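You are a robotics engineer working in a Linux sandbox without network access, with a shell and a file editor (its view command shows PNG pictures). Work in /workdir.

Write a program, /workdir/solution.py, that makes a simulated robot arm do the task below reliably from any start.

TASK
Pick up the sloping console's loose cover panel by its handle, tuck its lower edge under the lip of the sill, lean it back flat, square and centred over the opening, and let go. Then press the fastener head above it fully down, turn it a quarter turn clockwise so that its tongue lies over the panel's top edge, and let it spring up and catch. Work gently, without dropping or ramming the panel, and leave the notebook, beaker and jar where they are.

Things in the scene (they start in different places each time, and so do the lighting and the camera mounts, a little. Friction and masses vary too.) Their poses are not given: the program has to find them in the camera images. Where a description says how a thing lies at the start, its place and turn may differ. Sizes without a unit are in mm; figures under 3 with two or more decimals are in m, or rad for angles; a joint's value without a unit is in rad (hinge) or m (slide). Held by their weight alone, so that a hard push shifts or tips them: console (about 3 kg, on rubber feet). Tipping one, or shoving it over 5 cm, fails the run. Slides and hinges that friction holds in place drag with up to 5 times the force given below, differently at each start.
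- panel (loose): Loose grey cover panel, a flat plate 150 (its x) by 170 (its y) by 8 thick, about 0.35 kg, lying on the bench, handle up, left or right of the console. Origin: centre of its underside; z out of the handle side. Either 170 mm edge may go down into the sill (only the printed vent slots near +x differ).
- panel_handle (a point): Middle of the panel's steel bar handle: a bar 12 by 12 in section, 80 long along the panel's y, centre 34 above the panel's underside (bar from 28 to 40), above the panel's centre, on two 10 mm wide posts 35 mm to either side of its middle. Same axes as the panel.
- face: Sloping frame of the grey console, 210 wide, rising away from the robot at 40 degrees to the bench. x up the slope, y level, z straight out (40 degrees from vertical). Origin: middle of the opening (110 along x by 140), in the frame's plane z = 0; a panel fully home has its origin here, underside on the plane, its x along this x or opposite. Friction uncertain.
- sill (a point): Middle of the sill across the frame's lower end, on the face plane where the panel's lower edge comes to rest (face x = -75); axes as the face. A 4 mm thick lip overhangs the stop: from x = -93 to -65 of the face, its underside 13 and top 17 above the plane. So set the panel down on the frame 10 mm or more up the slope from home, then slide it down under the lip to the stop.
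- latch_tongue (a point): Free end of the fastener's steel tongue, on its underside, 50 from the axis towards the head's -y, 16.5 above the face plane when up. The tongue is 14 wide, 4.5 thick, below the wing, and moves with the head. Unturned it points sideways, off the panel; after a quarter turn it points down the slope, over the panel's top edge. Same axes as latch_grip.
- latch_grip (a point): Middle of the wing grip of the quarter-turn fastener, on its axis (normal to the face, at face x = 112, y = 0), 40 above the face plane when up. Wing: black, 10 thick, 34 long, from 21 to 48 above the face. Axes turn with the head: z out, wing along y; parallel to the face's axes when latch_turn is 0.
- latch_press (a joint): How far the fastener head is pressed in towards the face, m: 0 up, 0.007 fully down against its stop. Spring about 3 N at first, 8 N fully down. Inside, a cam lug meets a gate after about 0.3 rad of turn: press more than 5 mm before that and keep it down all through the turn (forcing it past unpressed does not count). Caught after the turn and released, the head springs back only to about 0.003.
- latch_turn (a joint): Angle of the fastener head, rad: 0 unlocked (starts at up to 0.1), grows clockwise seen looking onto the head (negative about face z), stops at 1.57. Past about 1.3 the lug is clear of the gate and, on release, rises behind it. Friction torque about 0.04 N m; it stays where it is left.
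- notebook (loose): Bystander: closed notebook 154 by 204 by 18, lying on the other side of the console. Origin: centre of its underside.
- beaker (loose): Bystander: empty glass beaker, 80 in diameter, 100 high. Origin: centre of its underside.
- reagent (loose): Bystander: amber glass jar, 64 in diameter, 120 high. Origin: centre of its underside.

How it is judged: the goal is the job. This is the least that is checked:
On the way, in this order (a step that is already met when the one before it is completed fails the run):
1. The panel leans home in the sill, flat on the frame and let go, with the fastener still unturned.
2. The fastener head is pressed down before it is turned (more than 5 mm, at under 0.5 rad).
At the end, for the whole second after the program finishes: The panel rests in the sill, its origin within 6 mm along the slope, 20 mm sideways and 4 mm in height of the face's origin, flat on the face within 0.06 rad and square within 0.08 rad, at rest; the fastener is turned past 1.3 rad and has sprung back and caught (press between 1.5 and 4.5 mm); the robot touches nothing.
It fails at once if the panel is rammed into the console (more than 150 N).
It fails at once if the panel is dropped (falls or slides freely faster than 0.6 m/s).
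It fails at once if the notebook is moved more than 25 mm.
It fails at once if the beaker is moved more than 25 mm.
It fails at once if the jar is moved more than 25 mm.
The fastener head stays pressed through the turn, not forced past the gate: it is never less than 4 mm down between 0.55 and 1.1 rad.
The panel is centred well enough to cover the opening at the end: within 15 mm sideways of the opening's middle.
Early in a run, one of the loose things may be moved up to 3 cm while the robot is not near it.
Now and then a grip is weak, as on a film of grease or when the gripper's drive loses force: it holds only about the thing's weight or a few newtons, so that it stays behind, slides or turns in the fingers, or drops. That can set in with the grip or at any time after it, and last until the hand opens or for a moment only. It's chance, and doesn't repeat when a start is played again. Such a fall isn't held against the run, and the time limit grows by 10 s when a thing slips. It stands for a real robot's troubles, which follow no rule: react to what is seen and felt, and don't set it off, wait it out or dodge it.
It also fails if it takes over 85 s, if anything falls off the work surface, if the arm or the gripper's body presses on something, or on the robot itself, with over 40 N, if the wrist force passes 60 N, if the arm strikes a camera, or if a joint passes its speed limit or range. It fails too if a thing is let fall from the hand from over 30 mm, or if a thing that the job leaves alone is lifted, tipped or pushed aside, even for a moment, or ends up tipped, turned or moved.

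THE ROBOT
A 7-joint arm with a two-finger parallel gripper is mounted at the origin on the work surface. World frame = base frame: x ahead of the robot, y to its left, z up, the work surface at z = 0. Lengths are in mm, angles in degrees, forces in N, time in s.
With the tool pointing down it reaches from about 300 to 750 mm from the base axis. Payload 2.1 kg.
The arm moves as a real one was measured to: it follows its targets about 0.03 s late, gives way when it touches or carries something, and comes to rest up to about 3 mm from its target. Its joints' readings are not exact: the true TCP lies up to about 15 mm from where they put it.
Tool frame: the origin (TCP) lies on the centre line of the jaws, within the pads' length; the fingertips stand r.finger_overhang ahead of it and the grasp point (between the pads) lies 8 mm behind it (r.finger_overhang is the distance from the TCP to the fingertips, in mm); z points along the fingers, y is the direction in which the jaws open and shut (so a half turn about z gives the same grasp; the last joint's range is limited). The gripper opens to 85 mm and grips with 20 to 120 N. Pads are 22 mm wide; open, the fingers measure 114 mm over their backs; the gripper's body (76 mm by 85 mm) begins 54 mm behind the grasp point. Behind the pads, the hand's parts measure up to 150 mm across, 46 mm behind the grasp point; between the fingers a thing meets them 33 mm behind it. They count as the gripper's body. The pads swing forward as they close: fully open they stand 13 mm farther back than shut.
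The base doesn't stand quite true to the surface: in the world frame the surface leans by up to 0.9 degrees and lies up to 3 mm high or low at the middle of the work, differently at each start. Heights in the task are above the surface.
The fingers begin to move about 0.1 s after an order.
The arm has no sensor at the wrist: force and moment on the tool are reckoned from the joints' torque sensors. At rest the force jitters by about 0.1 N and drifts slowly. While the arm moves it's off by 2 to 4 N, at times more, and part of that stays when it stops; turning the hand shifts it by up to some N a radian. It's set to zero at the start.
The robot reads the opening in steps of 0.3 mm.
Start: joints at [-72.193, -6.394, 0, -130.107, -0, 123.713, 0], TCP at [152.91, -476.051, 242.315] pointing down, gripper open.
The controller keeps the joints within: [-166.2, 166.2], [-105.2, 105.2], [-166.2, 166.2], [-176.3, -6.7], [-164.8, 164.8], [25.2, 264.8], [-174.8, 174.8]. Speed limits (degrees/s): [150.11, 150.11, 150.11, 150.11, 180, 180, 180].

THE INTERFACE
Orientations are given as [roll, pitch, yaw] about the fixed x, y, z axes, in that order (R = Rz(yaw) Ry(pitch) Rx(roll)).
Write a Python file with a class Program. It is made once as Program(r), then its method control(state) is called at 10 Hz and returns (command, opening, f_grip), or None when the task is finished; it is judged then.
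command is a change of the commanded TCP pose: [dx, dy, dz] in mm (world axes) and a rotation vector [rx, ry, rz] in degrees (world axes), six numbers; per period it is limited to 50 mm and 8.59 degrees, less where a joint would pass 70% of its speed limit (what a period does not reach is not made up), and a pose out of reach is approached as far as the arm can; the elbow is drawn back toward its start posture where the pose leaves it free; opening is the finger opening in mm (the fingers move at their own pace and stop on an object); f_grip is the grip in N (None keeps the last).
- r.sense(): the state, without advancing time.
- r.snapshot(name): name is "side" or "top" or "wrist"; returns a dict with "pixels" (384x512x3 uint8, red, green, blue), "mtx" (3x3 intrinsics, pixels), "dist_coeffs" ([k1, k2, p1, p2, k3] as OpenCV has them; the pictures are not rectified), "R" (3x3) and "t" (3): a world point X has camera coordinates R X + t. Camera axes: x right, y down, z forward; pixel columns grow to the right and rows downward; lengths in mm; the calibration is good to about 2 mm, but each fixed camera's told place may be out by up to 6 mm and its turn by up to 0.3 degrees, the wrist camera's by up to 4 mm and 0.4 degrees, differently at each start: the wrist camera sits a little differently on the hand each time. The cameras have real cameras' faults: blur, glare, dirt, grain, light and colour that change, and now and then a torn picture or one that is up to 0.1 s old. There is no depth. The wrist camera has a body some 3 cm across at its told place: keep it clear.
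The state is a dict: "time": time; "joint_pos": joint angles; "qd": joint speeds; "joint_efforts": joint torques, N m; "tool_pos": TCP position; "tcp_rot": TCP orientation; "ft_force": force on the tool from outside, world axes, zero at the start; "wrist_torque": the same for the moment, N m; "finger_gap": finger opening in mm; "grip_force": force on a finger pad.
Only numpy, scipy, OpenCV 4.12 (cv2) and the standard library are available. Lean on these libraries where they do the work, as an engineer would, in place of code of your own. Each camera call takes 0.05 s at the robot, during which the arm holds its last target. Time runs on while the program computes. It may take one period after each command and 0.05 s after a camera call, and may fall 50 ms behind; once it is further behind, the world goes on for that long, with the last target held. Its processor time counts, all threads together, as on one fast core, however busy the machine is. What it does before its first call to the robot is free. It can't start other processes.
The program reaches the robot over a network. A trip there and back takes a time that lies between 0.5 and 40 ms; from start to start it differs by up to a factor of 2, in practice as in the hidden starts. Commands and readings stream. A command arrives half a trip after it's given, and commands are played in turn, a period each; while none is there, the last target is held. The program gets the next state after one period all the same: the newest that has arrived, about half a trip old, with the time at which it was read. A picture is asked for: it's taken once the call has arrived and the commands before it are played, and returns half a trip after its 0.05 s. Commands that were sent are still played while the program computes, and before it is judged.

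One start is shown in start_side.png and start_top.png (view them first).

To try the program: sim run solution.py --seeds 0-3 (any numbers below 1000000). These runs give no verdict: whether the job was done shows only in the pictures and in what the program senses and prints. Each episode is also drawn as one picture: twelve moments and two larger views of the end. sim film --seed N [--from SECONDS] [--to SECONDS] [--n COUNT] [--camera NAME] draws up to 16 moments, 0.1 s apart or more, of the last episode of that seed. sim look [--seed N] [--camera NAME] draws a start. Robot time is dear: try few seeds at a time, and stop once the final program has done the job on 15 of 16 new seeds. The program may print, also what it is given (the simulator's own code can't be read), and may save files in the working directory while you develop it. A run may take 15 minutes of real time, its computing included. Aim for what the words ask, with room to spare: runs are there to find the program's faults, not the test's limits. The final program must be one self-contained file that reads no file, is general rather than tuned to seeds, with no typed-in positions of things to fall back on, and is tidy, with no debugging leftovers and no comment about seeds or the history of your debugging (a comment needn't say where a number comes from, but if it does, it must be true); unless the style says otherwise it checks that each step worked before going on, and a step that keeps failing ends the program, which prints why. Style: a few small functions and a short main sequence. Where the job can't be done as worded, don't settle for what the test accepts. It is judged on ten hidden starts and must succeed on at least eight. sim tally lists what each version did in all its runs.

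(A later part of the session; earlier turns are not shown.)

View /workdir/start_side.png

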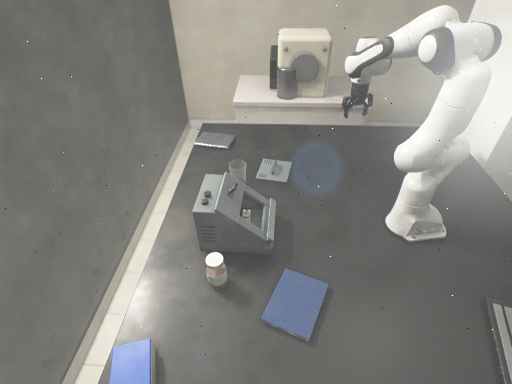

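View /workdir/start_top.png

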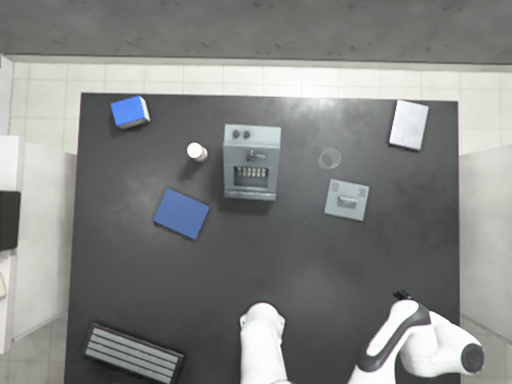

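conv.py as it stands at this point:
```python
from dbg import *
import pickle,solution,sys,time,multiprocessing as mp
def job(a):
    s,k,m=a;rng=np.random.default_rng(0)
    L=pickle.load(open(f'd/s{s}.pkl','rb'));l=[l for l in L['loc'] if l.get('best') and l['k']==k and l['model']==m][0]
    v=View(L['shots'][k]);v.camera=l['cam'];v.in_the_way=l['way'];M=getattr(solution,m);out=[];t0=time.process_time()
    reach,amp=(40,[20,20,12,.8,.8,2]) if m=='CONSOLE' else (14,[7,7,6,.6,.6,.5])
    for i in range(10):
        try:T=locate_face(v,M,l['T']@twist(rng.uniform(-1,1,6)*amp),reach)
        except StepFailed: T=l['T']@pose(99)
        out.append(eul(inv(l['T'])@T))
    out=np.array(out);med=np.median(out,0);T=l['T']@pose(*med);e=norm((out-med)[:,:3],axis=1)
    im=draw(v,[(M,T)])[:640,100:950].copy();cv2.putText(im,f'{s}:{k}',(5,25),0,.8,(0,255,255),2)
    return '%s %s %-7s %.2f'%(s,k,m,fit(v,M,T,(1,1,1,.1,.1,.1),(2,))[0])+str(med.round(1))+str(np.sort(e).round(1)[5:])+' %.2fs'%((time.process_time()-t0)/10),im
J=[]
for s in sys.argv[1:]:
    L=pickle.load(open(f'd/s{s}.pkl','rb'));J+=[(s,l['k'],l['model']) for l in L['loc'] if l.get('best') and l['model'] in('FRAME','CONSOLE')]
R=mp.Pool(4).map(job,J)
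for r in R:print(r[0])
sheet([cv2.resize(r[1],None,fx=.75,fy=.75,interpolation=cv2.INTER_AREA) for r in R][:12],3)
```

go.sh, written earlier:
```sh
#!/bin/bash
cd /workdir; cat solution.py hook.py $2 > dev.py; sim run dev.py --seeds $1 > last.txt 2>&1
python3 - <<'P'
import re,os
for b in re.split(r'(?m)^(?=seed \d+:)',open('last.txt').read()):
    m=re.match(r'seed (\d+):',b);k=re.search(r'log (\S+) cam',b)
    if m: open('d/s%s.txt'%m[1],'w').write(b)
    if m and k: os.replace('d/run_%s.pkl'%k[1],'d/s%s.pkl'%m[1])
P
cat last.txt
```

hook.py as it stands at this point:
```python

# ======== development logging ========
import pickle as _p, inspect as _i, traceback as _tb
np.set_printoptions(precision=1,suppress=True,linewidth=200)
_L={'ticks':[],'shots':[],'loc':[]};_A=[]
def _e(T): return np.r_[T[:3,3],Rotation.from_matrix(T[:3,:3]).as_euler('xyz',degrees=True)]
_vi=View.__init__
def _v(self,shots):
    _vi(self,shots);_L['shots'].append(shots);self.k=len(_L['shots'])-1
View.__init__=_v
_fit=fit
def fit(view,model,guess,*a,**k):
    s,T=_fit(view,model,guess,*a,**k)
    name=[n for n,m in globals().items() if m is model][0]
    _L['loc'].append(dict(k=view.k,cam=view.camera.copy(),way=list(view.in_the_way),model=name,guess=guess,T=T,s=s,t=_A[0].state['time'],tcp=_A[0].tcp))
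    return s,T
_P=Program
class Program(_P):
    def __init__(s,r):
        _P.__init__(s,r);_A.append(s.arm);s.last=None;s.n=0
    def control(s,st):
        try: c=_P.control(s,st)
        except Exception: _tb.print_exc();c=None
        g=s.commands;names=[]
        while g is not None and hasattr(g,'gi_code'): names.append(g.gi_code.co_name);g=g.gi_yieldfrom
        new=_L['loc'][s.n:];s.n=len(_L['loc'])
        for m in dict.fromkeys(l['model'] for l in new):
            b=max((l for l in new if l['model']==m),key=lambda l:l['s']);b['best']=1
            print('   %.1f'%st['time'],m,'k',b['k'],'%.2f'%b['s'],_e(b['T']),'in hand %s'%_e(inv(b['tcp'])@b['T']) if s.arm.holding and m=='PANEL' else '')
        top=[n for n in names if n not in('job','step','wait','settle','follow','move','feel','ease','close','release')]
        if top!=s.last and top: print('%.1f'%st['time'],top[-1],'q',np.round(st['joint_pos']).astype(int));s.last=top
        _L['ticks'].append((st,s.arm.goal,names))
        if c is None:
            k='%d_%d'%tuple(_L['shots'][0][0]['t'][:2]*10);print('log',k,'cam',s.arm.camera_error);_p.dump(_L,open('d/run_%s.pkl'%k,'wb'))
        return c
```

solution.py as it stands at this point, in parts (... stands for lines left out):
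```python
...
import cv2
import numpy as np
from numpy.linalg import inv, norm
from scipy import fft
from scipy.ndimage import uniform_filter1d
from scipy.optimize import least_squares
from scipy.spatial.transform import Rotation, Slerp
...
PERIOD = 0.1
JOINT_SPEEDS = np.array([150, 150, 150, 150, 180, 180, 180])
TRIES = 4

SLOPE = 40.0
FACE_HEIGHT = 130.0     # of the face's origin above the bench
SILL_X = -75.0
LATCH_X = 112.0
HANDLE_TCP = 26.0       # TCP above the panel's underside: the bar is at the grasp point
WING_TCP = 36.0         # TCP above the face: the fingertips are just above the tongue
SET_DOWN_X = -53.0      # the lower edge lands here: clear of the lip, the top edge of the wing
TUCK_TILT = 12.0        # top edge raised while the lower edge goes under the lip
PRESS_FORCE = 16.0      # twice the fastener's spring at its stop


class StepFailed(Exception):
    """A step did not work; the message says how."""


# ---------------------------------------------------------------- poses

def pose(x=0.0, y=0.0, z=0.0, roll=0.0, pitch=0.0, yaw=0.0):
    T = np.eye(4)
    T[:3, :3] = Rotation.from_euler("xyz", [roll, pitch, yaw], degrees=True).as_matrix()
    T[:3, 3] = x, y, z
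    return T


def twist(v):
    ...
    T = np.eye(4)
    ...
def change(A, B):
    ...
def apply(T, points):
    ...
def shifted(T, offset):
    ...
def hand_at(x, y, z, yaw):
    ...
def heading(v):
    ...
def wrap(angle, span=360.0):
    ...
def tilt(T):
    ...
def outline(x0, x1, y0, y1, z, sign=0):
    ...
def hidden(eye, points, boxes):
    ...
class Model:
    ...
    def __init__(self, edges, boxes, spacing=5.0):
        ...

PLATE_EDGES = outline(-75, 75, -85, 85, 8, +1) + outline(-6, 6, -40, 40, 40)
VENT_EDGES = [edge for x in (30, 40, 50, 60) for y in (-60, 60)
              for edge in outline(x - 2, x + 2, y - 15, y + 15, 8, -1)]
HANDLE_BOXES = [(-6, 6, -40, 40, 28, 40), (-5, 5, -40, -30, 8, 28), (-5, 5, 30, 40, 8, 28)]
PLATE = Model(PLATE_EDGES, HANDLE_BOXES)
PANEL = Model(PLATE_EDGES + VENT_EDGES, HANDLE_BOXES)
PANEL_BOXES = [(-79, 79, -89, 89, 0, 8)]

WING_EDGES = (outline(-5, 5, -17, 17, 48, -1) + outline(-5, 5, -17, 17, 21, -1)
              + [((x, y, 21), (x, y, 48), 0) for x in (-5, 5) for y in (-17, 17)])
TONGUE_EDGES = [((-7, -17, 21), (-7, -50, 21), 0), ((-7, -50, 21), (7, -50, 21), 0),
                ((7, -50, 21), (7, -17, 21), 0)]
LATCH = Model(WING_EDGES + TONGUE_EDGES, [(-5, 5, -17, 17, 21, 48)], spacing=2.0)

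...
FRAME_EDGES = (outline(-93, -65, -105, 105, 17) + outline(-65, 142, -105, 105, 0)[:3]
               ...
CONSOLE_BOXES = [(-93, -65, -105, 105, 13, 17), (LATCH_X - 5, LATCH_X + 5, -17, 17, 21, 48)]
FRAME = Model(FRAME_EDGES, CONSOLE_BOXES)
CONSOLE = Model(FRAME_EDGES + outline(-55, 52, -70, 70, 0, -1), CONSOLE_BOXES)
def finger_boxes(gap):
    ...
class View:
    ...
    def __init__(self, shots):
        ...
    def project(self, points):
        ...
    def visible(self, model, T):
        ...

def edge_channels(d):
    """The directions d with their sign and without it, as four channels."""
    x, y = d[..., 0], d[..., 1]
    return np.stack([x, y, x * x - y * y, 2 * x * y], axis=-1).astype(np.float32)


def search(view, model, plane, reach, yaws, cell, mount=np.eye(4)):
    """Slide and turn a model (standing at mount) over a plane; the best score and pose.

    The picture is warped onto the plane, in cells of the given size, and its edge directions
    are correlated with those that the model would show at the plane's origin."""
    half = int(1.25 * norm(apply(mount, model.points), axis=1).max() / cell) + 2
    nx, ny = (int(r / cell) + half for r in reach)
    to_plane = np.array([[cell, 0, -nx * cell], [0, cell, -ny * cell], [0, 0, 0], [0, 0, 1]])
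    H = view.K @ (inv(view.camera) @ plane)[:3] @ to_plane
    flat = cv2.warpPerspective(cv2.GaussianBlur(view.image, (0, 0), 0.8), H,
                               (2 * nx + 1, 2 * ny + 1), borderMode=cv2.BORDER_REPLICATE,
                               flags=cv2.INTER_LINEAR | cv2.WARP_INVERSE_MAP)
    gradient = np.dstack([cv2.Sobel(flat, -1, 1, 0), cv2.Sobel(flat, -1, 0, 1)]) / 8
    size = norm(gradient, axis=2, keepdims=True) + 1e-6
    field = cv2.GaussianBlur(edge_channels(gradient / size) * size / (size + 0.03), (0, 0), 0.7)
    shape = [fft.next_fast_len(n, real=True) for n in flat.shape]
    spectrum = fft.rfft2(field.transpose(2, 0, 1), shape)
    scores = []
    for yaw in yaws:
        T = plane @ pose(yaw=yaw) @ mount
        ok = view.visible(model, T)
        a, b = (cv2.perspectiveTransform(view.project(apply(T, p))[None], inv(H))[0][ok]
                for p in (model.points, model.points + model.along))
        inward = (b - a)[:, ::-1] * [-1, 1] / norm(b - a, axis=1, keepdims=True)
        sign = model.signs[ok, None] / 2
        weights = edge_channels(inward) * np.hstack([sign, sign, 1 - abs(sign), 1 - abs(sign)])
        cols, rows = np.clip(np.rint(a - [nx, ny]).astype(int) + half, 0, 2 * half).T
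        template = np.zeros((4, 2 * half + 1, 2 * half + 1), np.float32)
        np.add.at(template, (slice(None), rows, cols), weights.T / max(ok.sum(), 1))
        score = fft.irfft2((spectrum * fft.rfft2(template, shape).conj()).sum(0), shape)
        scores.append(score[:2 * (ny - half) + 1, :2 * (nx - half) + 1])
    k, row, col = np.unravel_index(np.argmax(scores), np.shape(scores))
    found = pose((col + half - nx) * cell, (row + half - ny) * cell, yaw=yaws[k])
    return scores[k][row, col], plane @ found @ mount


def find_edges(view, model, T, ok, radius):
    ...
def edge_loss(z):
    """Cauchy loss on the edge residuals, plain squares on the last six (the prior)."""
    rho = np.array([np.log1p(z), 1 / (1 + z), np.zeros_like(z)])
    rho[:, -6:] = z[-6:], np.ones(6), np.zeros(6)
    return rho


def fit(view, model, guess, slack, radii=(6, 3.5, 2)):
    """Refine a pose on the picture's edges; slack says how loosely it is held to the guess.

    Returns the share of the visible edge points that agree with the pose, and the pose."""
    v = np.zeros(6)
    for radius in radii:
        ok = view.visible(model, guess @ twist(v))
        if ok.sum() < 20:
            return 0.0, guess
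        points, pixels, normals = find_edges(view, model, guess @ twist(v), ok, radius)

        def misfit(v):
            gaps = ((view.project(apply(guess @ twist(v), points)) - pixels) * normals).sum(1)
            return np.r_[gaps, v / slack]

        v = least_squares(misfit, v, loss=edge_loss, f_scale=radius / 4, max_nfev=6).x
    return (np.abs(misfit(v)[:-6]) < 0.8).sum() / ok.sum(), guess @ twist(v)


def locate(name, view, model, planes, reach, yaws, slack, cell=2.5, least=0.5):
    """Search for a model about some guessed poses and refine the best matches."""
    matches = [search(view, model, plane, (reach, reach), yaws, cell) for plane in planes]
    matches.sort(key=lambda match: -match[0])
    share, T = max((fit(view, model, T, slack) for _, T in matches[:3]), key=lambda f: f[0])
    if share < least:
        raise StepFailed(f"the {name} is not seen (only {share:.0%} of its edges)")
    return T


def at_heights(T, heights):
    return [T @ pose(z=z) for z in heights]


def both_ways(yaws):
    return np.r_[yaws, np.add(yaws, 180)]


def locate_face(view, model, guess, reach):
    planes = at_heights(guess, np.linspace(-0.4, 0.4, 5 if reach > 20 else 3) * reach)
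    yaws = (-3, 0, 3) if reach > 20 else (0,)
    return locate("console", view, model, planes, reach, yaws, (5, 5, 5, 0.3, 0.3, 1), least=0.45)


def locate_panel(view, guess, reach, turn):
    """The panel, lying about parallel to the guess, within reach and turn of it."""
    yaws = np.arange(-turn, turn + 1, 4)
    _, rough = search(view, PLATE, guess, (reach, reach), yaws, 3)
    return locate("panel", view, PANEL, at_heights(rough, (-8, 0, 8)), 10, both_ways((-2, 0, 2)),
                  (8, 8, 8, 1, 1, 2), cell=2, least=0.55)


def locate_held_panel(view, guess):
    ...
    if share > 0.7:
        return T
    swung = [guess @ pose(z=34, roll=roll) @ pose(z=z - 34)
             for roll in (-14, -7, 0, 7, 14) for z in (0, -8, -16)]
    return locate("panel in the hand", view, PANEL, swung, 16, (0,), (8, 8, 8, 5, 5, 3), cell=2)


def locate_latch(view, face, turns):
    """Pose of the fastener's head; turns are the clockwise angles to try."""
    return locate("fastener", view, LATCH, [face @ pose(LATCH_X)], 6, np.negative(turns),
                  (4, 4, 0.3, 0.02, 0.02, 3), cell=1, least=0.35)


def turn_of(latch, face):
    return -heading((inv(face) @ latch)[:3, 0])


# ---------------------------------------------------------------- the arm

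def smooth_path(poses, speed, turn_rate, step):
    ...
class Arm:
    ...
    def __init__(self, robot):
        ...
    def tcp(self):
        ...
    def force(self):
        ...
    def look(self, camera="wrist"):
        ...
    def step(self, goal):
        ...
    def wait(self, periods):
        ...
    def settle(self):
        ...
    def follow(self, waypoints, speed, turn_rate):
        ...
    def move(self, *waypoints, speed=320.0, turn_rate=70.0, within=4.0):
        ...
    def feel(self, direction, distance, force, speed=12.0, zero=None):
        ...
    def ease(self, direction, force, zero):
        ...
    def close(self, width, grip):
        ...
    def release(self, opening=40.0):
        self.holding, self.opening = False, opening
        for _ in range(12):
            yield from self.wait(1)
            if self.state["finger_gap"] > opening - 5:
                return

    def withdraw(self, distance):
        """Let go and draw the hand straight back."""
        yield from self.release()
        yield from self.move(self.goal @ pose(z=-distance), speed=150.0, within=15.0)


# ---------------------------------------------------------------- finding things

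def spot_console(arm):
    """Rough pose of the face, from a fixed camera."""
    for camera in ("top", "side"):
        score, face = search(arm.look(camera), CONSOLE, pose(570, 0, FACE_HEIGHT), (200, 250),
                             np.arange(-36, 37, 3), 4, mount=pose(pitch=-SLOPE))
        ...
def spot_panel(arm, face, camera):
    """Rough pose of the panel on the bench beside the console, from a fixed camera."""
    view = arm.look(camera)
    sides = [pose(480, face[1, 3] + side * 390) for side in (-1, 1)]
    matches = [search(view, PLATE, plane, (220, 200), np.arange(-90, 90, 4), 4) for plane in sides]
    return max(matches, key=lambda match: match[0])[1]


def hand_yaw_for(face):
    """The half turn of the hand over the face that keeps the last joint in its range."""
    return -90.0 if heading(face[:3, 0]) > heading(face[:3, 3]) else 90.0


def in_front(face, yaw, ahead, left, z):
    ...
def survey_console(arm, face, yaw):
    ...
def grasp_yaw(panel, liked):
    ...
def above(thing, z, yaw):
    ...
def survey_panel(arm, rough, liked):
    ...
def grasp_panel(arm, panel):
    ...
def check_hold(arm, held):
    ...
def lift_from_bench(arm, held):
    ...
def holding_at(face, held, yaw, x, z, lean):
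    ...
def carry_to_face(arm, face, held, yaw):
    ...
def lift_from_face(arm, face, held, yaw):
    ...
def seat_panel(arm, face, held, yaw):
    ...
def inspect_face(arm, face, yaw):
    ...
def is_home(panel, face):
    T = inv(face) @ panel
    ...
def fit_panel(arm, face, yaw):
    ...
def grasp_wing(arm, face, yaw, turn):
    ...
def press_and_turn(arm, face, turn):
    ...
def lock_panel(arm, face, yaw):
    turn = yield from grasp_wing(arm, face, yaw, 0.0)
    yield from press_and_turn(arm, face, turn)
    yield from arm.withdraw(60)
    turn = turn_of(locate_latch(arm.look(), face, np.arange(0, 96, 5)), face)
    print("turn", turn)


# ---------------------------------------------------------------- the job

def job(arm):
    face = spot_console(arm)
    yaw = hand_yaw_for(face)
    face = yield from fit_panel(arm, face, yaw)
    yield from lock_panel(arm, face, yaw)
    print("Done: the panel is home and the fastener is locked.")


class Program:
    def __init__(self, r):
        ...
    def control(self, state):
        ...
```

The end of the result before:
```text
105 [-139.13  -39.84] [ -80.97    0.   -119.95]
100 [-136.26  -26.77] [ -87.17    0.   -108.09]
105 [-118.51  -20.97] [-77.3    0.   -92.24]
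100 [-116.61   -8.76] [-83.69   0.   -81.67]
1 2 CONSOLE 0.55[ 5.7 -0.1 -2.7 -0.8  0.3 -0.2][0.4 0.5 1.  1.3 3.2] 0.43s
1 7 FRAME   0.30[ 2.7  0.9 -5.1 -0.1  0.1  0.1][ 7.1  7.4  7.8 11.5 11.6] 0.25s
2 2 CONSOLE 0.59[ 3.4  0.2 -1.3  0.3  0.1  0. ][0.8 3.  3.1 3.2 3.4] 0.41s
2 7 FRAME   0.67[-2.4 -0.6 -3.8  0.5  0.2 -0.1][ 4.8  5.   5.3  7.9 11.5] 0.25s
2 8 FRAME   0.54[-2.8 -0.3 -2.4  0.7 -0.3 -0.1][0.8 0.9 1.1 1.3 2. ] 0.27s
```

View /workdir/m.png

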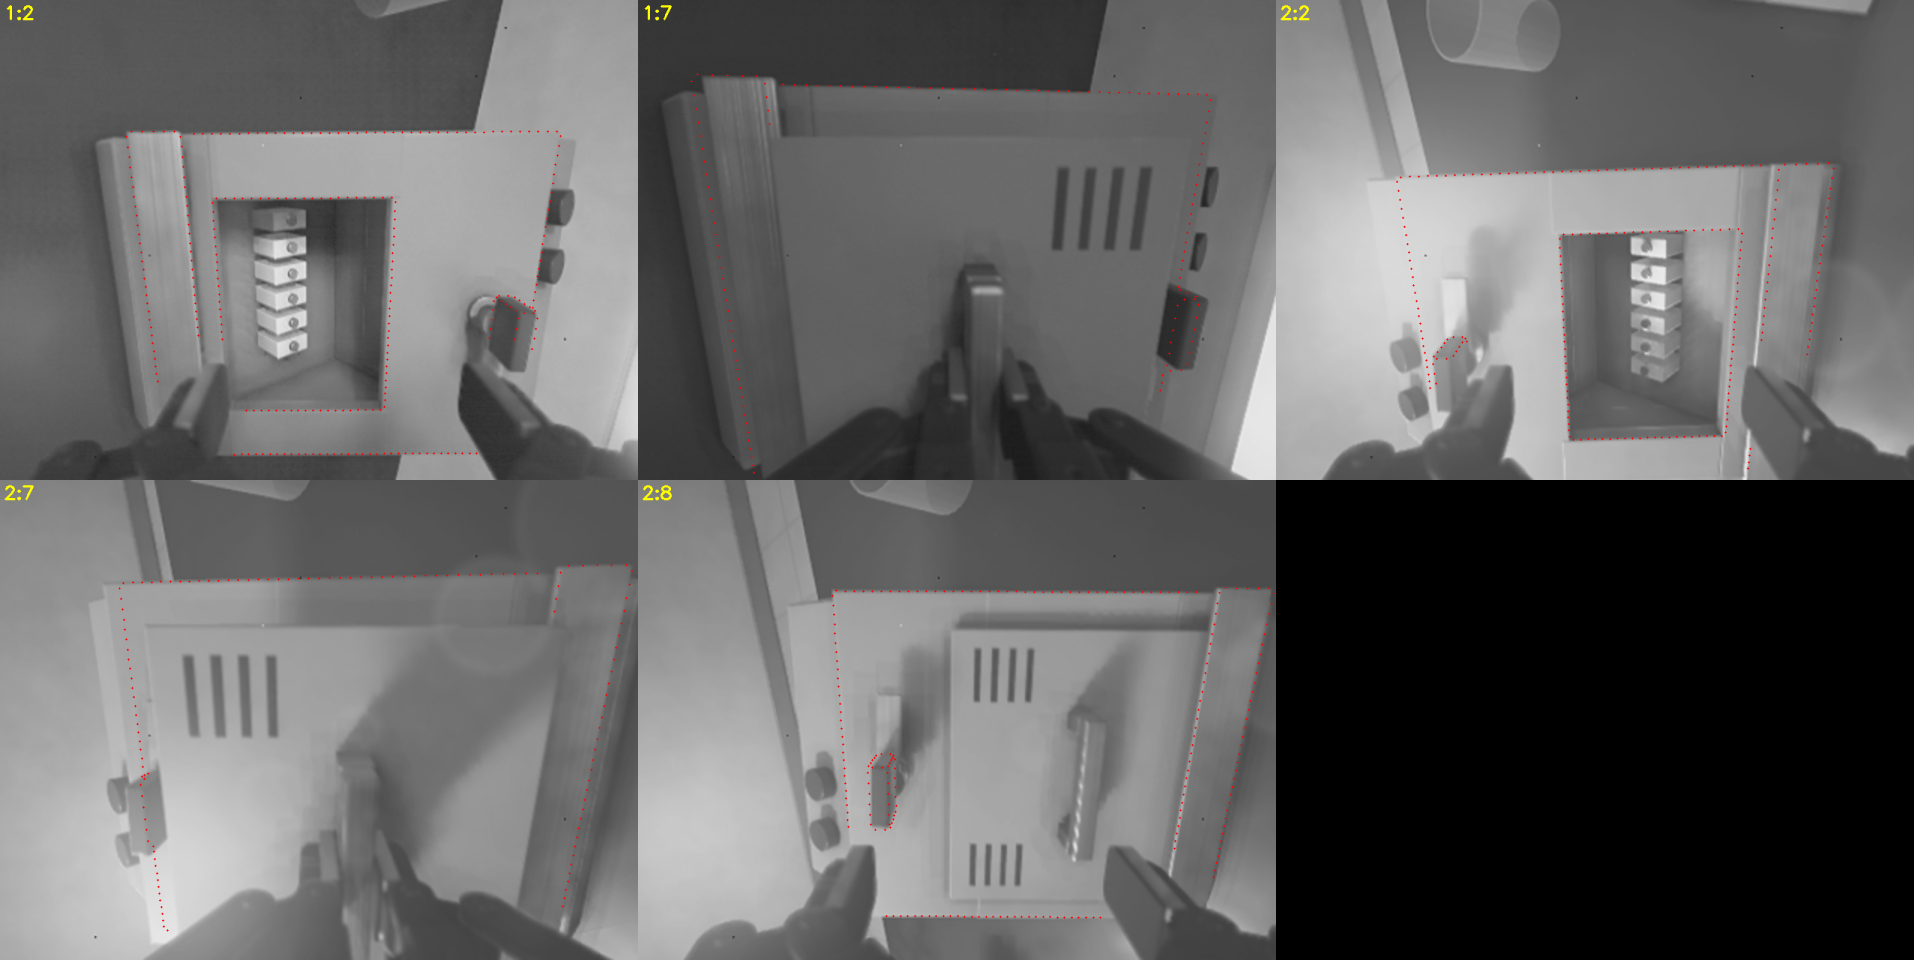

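```bash
cd /workdir; python3 - <<'E'
s=open('solution.py').read()
def rep(a,b):
    global s
    assert s.count(a)==1,a
    s=s.replace(a,b)
def between(a,b,new):
    global s
    i=s.index(a);j=s.index(b,i);s=s[:i]+new+s[j:]
rep("WING_TCP = 36.0 ","WING_TCP = 38.0 ")
rep("PANEL_BOXES = [(-79, 79, -89, 89, 0, 8)]\n","")
rep("mount=np.eye(4)):","mount=np.eye(4), skip=()):")
rep("""would show at the plane's origin.\"\"\"""","""would show at the plane's origin. Places near
    the points in skip are left out.\"\"\"""")
rep("""    k, row, col = np.unravel_index(np.argmax(scores), np.shape(scores))
    found = pose((col + half - nx) * cell, (row + half - ny) * cell, yaw=yaws[k])
    return scores[k][row, col], plane @ found @ mount
""","""    scores = np.array(scores)
    y, x = cell * np.mgrid[half - ny:ny - half + 1, half - nx:nx - half + 1]
    for px, py, _ in apply(inv(plane), np.reshape(skip, (-1, 3))):
        scores[:, np.hypot(x - px, y - py) < 130] = 0
    k, row, col = np.unravel_index(scores.argmax(), scores.shape)
    return scores[k, row, col], plane @ pose(x[row, col], y[row, col], yaw=yaws[k]) @ mount
""")
between("def locate_face","def locate_panel",'''def locate_face(view, model, guess, reach):
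    """The console's face, within reach of the guess."""
    planes = at_heights(guess, np.linspace(-0.4, 0.4, 5) * reach)
    _, face = max((search(view, model, plane, (reach, reach), (-2, 0, 2), 2.5) for plane in planes),
                  key=lambda match: match[0])
    return locate("console", view, model, at_heights(face, (-6, -3, 0, 3, 6)), 8, (-1, 0, 1),
                  (5, 5, 5, 0.3, 0.3, 1), cell=1.5, least=0.4)


''')
rep("radii=(6, 3.5, 2)","radii=(4.5, 3, 2)")
between("def locate_latch","def turn_of",'''def locate_latch(view, face, turns):
    """The fastener's head; turns are the clockwise angles to try."""
    return locate("fastener", view, LATCH, at_heights(face @ pose(LATCH_X), (0, -3)), 10,
                  np.negative(turns), (4, 4, 0.3, 0.02, 0.02, 3), cell=1, least=0.3)


''')
between("    def feel","    def close",'''    def feel(self, direction, distance, force, speed, zero=None):
        """Advance until something pushes back with this force; whether it did."""
        zero = self.force if zero is None else zero
        for _ in range(int(distance / speed / PERIOD)):
            yield from self.step(shifted(self.goal, direction * speed * PERIOD))
            if (zero - self.force) @ direction > force:
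                return True
        return False

    def relax(self, share):
        """The arm is springy: take this share of its push off what it touches."""
        yield from self.wait(2)
        give = (self.tcp - self.goal)[:3, 3] * share
        for _ in range(3):
            yield from self.step(shifted(self.goal, give / 3))
        yield from self.wait(2)

''')
between("    def withdraw","# ---------------------------------------------------------------- finding",'''    def withdraw(self, distance):
        """Let go and draw the hand straight back."""
        yield from self.release()
        yield from self.move(self.goal @ pose(z=-distance), speed=150.0, within=15.0)


''')
i=s.index("# ---------------------------------------------------------------- finding")
s=s[:i]+'''# ---------------------------------------------------------------- the console

def spot_console(arm):
    """Rough pose of the face, from a fixed camera."""
    for camera in ("top", "side"):
        score, face = search(arm.look(camera), CONSOLE, pose(570, 0, FACE_HEIGHT), (200, 250),
                             np.arange(-36, 37, 3), 4, mount=pose(pitch=-SLOPE))
        if score > 0.3:
            return face
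    raise StepFailed("no fixed camera sees the console")


def levelled(face):
    """The frame on the bench below the face's origin, x pointing into the console."""
    return pose(*face[:2, 3], yaw=heading(face[:3, 0]))


def hand_yaw(face):
    """Which way round the hand lies over the face, so that the last joint stays in range."""
    return -90.0 if heading(face[:3, 0]) > heading(face[:3, 3]) else 90.0


def edge_at(face, x, z, lean):
    """Pose of a panel with its lower edge at (x, z) on the face and its top edge leant out."""
    return face @ pose(x, 0, z, pitch=-lean) @ pose(-SILL_X)


def way_in(face, grip):
    """Hand poses from before the console to just over the face; grip is the hand on the panel."""
    return [levelled(face) @ pose(-185, 0, 190) @ grip,
            edge_at(face, SET_DOWN_X, 95, TUCK_TILT / 2) @ grip,
            edge_at(face, SET_DOWN_X, 35, TUCK_TILT) @ grip]


def is_over_face(arm, face):
    x, y, _ = (inv(levelled(face)) @ arm.tcp)[:3, 3]
    return x > -170 and abs(y) < 120


def survey_console(arm, face, yaw):
    """Measure the bare face from where the hand will bring the panel.

    The joints' errors are then much the same as when the panel is set down."""
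    path = way_in(face, hand_at(0, 0, HANDLE_TCP + 10, yaw))
    yield from arm.move(levelled(face) @ hand_at(-200, -150, 260, yaw / 2 - 30), *path, within=12.0)
    for _ in range(TRIES - 1):
        try:
            return locate_face(arm.look(), CONSOLE, face, 40)
        except StepFailed as why:
            print(f"Looking again: {why}.")
            yield from arm.move(arm.goal @ pose(-15, 0, -25), within=12.0)
    return locate_face(arm.look(), CONSOLE, face, 40)


def inspect_face(arm, face, yaw):
    """Look the face over; its pose, and the panel's, or None if the panel is not on it."""
    arm.opening = 85.0
    yield from arm.move(face @ hand_at(55, 0, 120, yaw), speed=150.0, within=10.0)
    view = arm.look()
    try:
        face = locate_face(view, FRAME, face, 15)
    except StepFailed as why:
        print(f"Keeping to the last measurement: {why}.")
    view.in_the_way.append((face, CONSOLE_BOXES))
    for guess, reach, turn in ((face, 25, 8), (edge_at(face, -90, 17, -6), 60, 32)):
        try:
            return face, locate_panel(view, guess, reach, turn)
        except StepFailed:
            pass
    return face, None


# ---------------------------------------------------------------- the panel

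def spot_panel(arm, face, cameras, skip):
    """Rough pose of the panel on the bench, away from the console and the points in skip."""
    skip = [*skip, *apply(levelled(face), np.array([[0, 0, 0], [100, 0, 0]]))]
    matches = [search(arm.look(camera), PLATE, pose(450), (280, 600), np.arange(-90, 90, 4), 4,
                      skip=skip) for camera in cameras]
    return max(matches, key=lambda match: match[0])[1]


def wrist_yaw(arm):
    """The hand's yaw, counted so that turning to another does not cross the wrist's limit."""
    azimuth = heading(arm.tcp[:3, 3])
    return azimuth + wrap(heading(arm.tcp[:3, 0]) - azimuth)


def grasp_yaw(panel, liked):
    """Of the two hand yaws across the handle, the nearer to liked that the wrist can reach."""
    azimuth = heading(panel[:3, 3])
    yaw = liked + wrap(heading(panel[:3, 1]) - liked, 180)
    return yaw if abs(yaw - azimuth) < 150 else yaw - 180 * np.sign(yaw - azimuth)


def survey_panel(arm, face, rough, yaw):
    """Measure the panel on the bench, and stop above its handle.

    It is seen with the hand turned two ways, which also shows where the camera truly sits."""
    arm.opening = 85.0
    if is_over_face(arm, face):
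        yield from arm.move(face @ hand_at(0, 0, 150, yaw),
                            levelled(face) @ hand_at(-185, 0, 250, yaw), within=30.0)
    yaw = grasp_yaw(rough, heading(face[:3, 0]) + yaw)
    aside = yaw - 70 * np.sign(yaw - heading(rough[:3, 3]))
    halfway = hand_at(*(arm.tcp + rough)[:2, 3] / 2, 250, (wrist_yaw(arm) + aside) / 2)
    far = norm((arm.tcp - rough)[:2, 3]) > 100
    yield from arm.move(shifted(halfway, (0, 0, 0 if far else -100)),
                        hand_at(*rough[:2, 3], 200 if far else 140, aside),
                        hand_at(*rough[:2, 3], 130, aside), within=15.0)
    first, first_axes = locate_panel(arm.look(), rough, 70, 12), arm.tcp[:3, :3]
    yaw += wrap(heading(first[:3, 1]) - yaw, 180)
    yield from arm.move(hand_at(*first[:3, 3] + [0, 0, 95], yaw))
    panel, axes = locate_panel(arm.look(), first, 40, 8), arm.tcp[:3, :3]
    error = np.r_[np.linalg.solve((axes - first_axes)[:2, :2], (first - panel)[:2, 3]), 0]
    if norm(arm.camera_error + error) < 7:      # any more, and it is the panel that has moved
        arm.camera_error += error
        panel = shifted(panel, axes @ error)
    return panel


def grasp_panel(arm, panel):
    """Grip the handle from above; the panel's pose in the tool frame."""
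    yaw = 90 * np.sign(panel[:3, 1] @ arm.tcp[:3, 0])
    arm.opening = 40.0
    yield from arm.move(panel @ hand_at(0, 0, HANDLE_TCP + 45, yaw), speed=120.0, within=2.5)
    yield from arm.move(panel @ hand_at(0, 0, HANDLE_TCP, yaw), speed=70.0)
    yield from arm.close(12, 80.0)
    return inv(arm.tcp) @ panel


def measure_hold(arm, held):
    """The panel's pose in the tool frame as it is now."""
    return inv(arm.tcp) @ locate_held_panel(arm.look(), arm.tcp @ held)


def grip_on(held, yaw):
    """Hand pose on a held panel whose x is taken to point up the slope."""
    return pose(yaw=0 if held[1, 0] * yaw > 0 else 180) @ inv(held)


def bring_from_bench(arm, face, rough, yaw):
    """Pick the panel up, carry it low round to the console's front and up over the face."""
    panel = yield from survey_panel(arm, face, rough, yaw)
    gripped = yield from grasp_panel(arm, panel)
    yield from arm.move(shifted(arm.goal, (0, 0, 20)), speed=60.0)
    held = measure_hold(arm, gripped)
    slip = change(gripped, held)
    if slip[2] > 4 or norm(slip[3:]) > 5:
        raise StepFailed("the panel slides in the fingers")
    level = levelled(face)
    x, y, z = (inv(level) @ arm.tcp)[:3, 3]
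    now = wrist_yaw(arm) - heading(face[:3, 0])
    around = [hand_at(x, y, z + 25, now), hand_at(min(x, -215), y, z + 30, (3 * now + yaw) / 4),
              hand_at(-225, 0.3 * y, z + 40, (now + 3 * yaw) / 4), hand_at(-220, 0, z + 70, yaw)]
    yield from arm.move(*(level @ T for T in around), *way_in(face, grip_on(held, yaw)),
                        speed=260.0, within=6.0)
    return held


def bring_from_face(arm, face, panel, yaw):
    """Pick up a panel that lies askew on the face, and hold it ready over the face again."""
    held = yield from grasp_panel(arm, panel)
    x, _, z = (inv(face) @ panel)[:3, 3]
    out_from_under_lip = max(15 - x, 0) if z < 5 else 0
    free = shifted(arm.goal, face[:3, :3] @ [out_from_under_lip, 0, 1])
    yield from arm.move(free, speed=30.0, within=8.0)
    yield from arm.move(shifted(free, 30 * face[:3, 2]), way_in(face, grip_on(held, yaw))[-1],
                        speed=60.0, turn_rate=25.0)
    return held


def seat_panel(arm, face, held, yaw):
    """Set the lower edge down, slide it under the lip to the stop and lean the panel flat."""
    grip = grip_on(measure_hold(arm, held), yaw)
    up, out = face[:3, 0], face[:3, 2]

    def edge():
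        return apply(inv(face) @ arm.tcp @ inv(grip), np.array([SILL_X, 0, 0]))

    yield from arm.move(edge_at(face, SET_DOWN_X, 10, TUCK_TILT) @ grip,
                        speed=50.0, turn_rate=20.0, within=2.5)
    zero = arm.force
    if not (yield from arm.feel(-out, 32, 6.0, 12.0, zero)):
        raise StepFailed("the panel's edge did not meet the frame")
    yield from arm.relax(0.75)
    stopped = yield from arm.feel(-up, 48, 10.0, 15.0, zero)
    yield from arm.relax(0.5)
    x, _, z = edge()
    if not stopped or abs(x - SILL_X) > 12:
        print(f"The panel's edge stopped {x - SILL_X:.0f} mm from where the sill should be.")
    leans = (TUCK_TILT * 2 / 3, TUCK_TILT / 3, 0)
    yield from arm.follow([edge_at(face, x - 4, z - 1.5, lean) @ grip for lean in leans], 30.0, 10.0)
    yield from arm.relax(0.3)
    yield from arm.release()


def put_down(arm, face):
    """After a failed step, lower the panel until it rests, if it is still in the hand."""
    down = -face[:3, 2] if is_over_face(arm, face) else np.array([0, 0, -1.0])
    try:
        yield from arm.settle()
        if arm.holding:
            yield from arm.feel(down, arm.tcp[2, 3] - 5, 7.0, 25.0)
            yield from arm.relax(0.7)
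    except StepFailed as why:
        print(f"While putting the panel down: {why}.")


def is_home(panel, face):
    T = inv(face) @ panel
    x, y, z = T[:3, 3]
    return (abs(x) < 5 and abs(y) < 10 and abs(z) < 6 and tilt(T) < 4
            and abs(wrap(heading(T[:3, 0]), 180)) < 3)


def fit_panel(arm, face, yaw):
    """Get the panel home, from wherever it comes to lie; the face's pose as last measured."""
    rough, on_face, empty = spot_panel(arm, face, ["top"], []), None, []
    face = yield from survey_console(arm, face, yaw)
    for _ in range(TRIES):
        try:
            if on_face is None:
                held = yield from bring_from_bench(arm, face, rough, yaw)
            else:
                held = yield from bring_from_face(arm, face, on_face, yaw)
            yield from seat_panel(arm, face, held, yaw)
        except StepFailed as why:
            print(f"Panel: {why}.")
            if isinstance(why, NotSeen) and not arm.holding:
                empty.append(rough[:3, 3])
            yield from put_down(arm, face)
        yield from arm.withdraw(70)
        on_face = None
        if is_over_face(arm, face):
            face, on_face = yield from inspect_face(arm, face, yaw)
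        if on_face is None:
            rough = spot_panel(arm, face, ["top", "side", "wrist"], empty)
        elif is_home(on_face, face):
            return face
    raise StepFailed(f"the panel is not home after {TRIES} tries")


# ---------------------------------------------------------------- the fastener

def grasp_wing(arm, face, yaw, turn, higher):
    """Measure the head from just above it and bring the fingers round its wing; its turn."""
    arm.opening = 45.0
    yield from arm.move(face @ hand_at(LATCH_X, 0, 75, yaw - turn), speed=120.0)
    latch = locate_latch(arm.look(), face, turn + np.arange(-6, 10, 3))
    arm.opening = 28.0
    yield from arm.move(latch @ hand_at(0, 0, 66, yaw), latch @ hand_at(0, 0, WING_TCP + higher, yaw),
                        speed=50.0, within=2.0)
    return turn_of(latch, face)


def wing_lag(gap):
    """Angle by which the wing (10 thick) lags when it has pried the pads (22 wide) apart."""
    gap = max(gap, 10)
    return np.degrees(np.arccos(10 / np.hypot(gap, 22)) - np.arctan2(22, gap))


def press_and_turn(arm, face, turn):
    """Press the head to its stop, turn it home while keeping it there, and let it rise."""
    out, zero = face[:3, 2], arm.force
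    yield from arm.close(10, 60.0)
    top = arm.tcp
    pressed = yield from arm.feel(-out, 36, PRESS_FORCE, 10.0, zero)
    yield from arm.wait(2)
    depth = (top - arm.tcp)[:3, 3] @ out
    if not pressed or depth < 5.5:
        raise StepFailed(f"its head did not go down to the stop ({depth:.1f} mm)")
    while (left := 90 + min(wing_lag(arm.state["finger_gap"]), 35) - turn) > 0.1:
        force = face[:3, :3].T @ (arm.force - zero) - [0, 0, PRESS_FORCE + 2]
        give = 0.06 * (force - np.clip(force, -4, 4))
        turn += min(left, 3)
        yield from arm.step(shifted(arm.goal, face[:3, :3] @ give) @ pose(yaw=min(left, 3)))
    yield from arm.wait(2)


def lock_panel(arm, face, yaw):
    """Turn the fastener until its tongue is seen to lie over the panel."""
    if arm.state["joint_pos"][6] > 65:      # no room for a quarter turn: take the wing the other way
        yield from arm.move(*(face @ hand_at(LATCH_X, 0, 115, yaw + a) for a in (60, 120, 180)),
                            speed=120.0, within=10.0)
        yaw += 180
    turn = 0.0
    for attempt in range(TRIES):
        try:
            turn = yield from grasp_wing(arm, face, yaw, turn, 2 * attempt)
            yield from press_and_turn(arm, face, turn)
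        except StepFailed as why:
            print(f"Fastener: {why}.")
        arm.holding = False
        yield from arm.relax(0.9)
        yield from arm.withdraw(55)
        turn = turn_of(locate_latch(arm.look(), face, np.arange(0, 96, 5)), face)
        if turn > 81:
            return
        print(f"The fastener stands at {turn:.0f} degrees.")
    raise StepFailed(f"the fastener is not locked after {TRIES} tries")


'''+s[s.index("# ---------------------------------------------------------------- the job"):]
rep("hand_yaw_for(face)","hand_yaw(face)")
rep('''says how."""
''','''says how."""


class NotSeen(StepFailed):
    """A thing is not in the picture where it was looked for."""
''')
rep('raise StepFailed(f"the {name} is not seen','raise NotSeen(f"the {name} is not seen')
open('solution.py','w').write(s)
h=open('hook.py').read()
h=h.replace("'ease'","'relax'").replace("_P=Program","""_ih=is_home
def is_home(p,f):
    print('   HOME',_e(inv(f)@p),_ih(p,f));return _ih(p,f)
_to=turn_of
def turn_of(l,f):
    print('   LATCH',_e(inv(f)@l));return _to(l,f)
_P=Program""")
open('hook.py','w').write(h)
E
OMP_NUM_THREADS=1 python3 conv.py 1 2; ./go.sh 1-2
```

```text
1 2 CONSOLE 0.58[ 5.7 -0.  -2.5 -0.7  0.2 -0.2][0.6 1.6 1.9 3.5 3.6] 0.80s
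1 7 FRAME   0.70[  4.1   1.8 -11.4  -0.2   0.2   0.1][1.  9.4 9.6 9.7 9.8] 0.76s
2 2 CONSOLE 0.67[ 6.2  0.3 -2.   0.7  0.1  0.2][0.7 3.2 3.2 3.3 3.3] 0.77s
2 7 FRAME   0.68[-2.3 -0.6 -3.8  0.3  0.1 -0.1][0.2 0.3 0.3 0.3 7.2] 0.73s
2 8 FRAME   0.64[-2.6 -0.3 -2.7  0.7 -0.2 -0.1][0.6 0.6 1.1 1.2 1.2] 0.74s
seed 1: ran (54.55 s, 1.09 s of it while the program computed)
  peaks (forces smoothed over 0.04 s; joint_speed as a share of its limit): {'wrist_N': 23.22, 'joint_speed': 0.74}
  printed:
    0.0 survey_console q [ -72   -6    0 -130    0  124    0]
       4.2 CONSOLE k 2 0.58 [618.4  -1.1 130.   -0.5 -40.1  15.3] 
    4.2 survey_panel q [   1   -3    2 -141  120  169  -39]
       8.6 PANEL k 3 0.93 [ 491.7 -436.8   10.9   -0.5   -0.3  -13.9] 
       10.4 PANEL k 4 0.90 [ 488.  -434.1   10.4   -1.1    0.4  -13.9] 
    10.4 grasp_panel q [ -32   30  -11 -102    7  131   58]
    13.4 bring_from_bench q [ -38   36   -4 -103    1  139   62]
    Panel: the panel slides in the fingers.
       14.4 PANEL k 5 0.95 [ 493.6 -432.7   10.3   -1.1    0.7  -13.8] in hand [  -1.2   -1.    44.8 -179.9   -0.4  -90.1]
    14.4 put_down q [ -38   34   -3 -103    1  137   63]
    15.8 withdraw q [ -39   34   -2 -103    0  138   63]
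    17.2 survey_panel q [ -39   28   -2 -103   -1  130   63]
       20.0 PANEL k 9 0.93 [ 492.5 -433.8   10.4   -0.9   -0.5  -13.8] 
       21.8 PANEL k 10 0.88 [ 493.2 -433.3   10.5   -1.2    0.3  -13.9] 
    21.8 grasp_panel q [ -37   29   -5 -103    3  132   60]
    24.8 bring_from_bench q [ -39   36   -2 -103    0  139   63]
       25.8 PANEL k 11 0.92 [ 494.8 -433.7   27.3   -1.2    0.7  -13.7] in hand [  -0.8   -1.2   26.8 -179.9   -0.4  -90.2]
       31.0 PANEL k 12 0.70 [601.   -5.1 181.1  -0.1 -52.6  15.1] in hand [  -0.6   -0.4   27.2 -179.7    0.2  -90. ]
    31.0 seat_panel q [  10    0  -10 -138  130  165  -51]
    40.0 withdraw q [  13   11   -8 -131  105  172  -22]
    41.2 inspect_face q [  11   -3   -7 -142   86  174   -4]
       HOME [-0.  -4.9 -0.3  0.3  0.1  0.1] True
       42.2 FRAME k 13 0.68 [622.5   1.1 133.7  -1.3 -40.3  15.3] 
       42.2 PANEL k 13 0.99 [623.9  -3.7 133.5  -1.1 -40.2  15.4] 
    42.2 grasp_wing q [   7   -7   -5 -143   56  172   25]
       44.0 LATCH k 14 0.73 [708.6  20.1 204.5  -0.2 -40.4  13.6] 
       LATCH [113.   -4.3  -3.1   0.   -0.   -1.3]
    45.8 press_and_turn q [   1   11    4 -126   51  174   32]
    50.8 lock_panel q [  -2   12    8 -126   52  175  119]
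    51.5 withdraw q [  -4   12   10 -126   50  175  121]
       LATCH [110.5  -1.5  -3.    0.   -0.  -90.3]
    Done: the panel is home and the fastener is locked.
       52.9 LATCH k 15 0.52 [706.1  22.2 202.9  40.4  -0.8 -75.8] 
    log 339_5947 cam [-1.4 -3.7  0. ]
seed 2: ran (42.93 s, 0.38 s of it while the program computed)
  peaks (forces smoothed over 0.04 s; joint_speed as a share of its limit): {'wrist_N': 25.15, 'joint_speed': 0.75}
  printed:
    0.0 survey_console q [ -72   -6    0 -130    0  124    0]
       4.6 CONSOLE k 2 0.77 [569.9 -28.  128.   -1.  -39.8 -12.2] 
    4.6 survey_panel q [ -82  -13   83 -165    8  213  -77]
       9.0 PANEL k 3 0.94 [ 471.5 -316.4    2.7    0.2   -0.5  -32.4] 
       10.9 PANEL k 4 0.90 [ 468.8 -313.3    2.     0.4   -0.9  -32.4] 
    10.9 grasp_panel q [ -38   17    4 -123   -2  140  -90]
    13.8 bring_from_bench q [ -36   25    2 -125   -1  150  -92]
       14.8 PANEL k 5 0.94 [ 468.6 -316.6   18.4    0.2   -0.5  -32.5] in hand [  0.4   0.5  26.9 179.8  -0.4  90.1]
       20.2 PANEL k 6 0.76 [553.6 -23.5 179.   -1.8 -52.  -11.5] in hand [  0.8   0.2  27.1 179.7  -0.1  89.9]
    20.2 seat_panel q [ -91  -19   95 -164    2  214  -67]
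    The panel's edge stopped 13 mm from where the sill should be.
    28.3 withdraw q [-111  -20  104 -152  -29  200  -45]
    29.7 inspect_face q [ -53  -16   49 -160  -26  191  -51]
       HOME [ 0.4  3.3 -1.3  0.4 -0.  -0. ] True
       30.7 FRAME k 7 0.65 [571.5 -31.1 133.1  -0.1 -40.5 -12.9] 
       30.7 PANEL k 7 0.95 [573.4 -28.1 132.4   0.3 -40.5 -12.9] 
    30.7 grasp_wing q [ -30  -17   27 -156  -21  180  -58]
       32.3 LATCH k 8 0.58 [655.3 -52.6 203.1   1.6 -40.5 -15.4] 
       LATCH [111.1  -2.3  -3.   -0.    0.   -2. ]
    34.1 press_and_turn q [ -32    4   22 -134  -63  177  -24]
    39.3 lock_panel q [   1    5  -12 -134  -61  179   63]
    40.0 withdraw q [   1    5  -12 -134  -59  179   62]
       LATCH [110.   -1.5  -3.   -0.    0.  -90.4]
    Done: the panel is home and the fastener is locked.
       41.4 LATCH k 9 0.62 [ 654.6  -51.6  202.2   40.5    0.2 -103.2] 
    log -31_6007 cam [-3.3  1.1  0. ]
seed 1 drawn, picture: /workdir/pics/film_26_1.png
seed 2 drawn, picture: /workdir/pics/film_26_2.png
2 run
```

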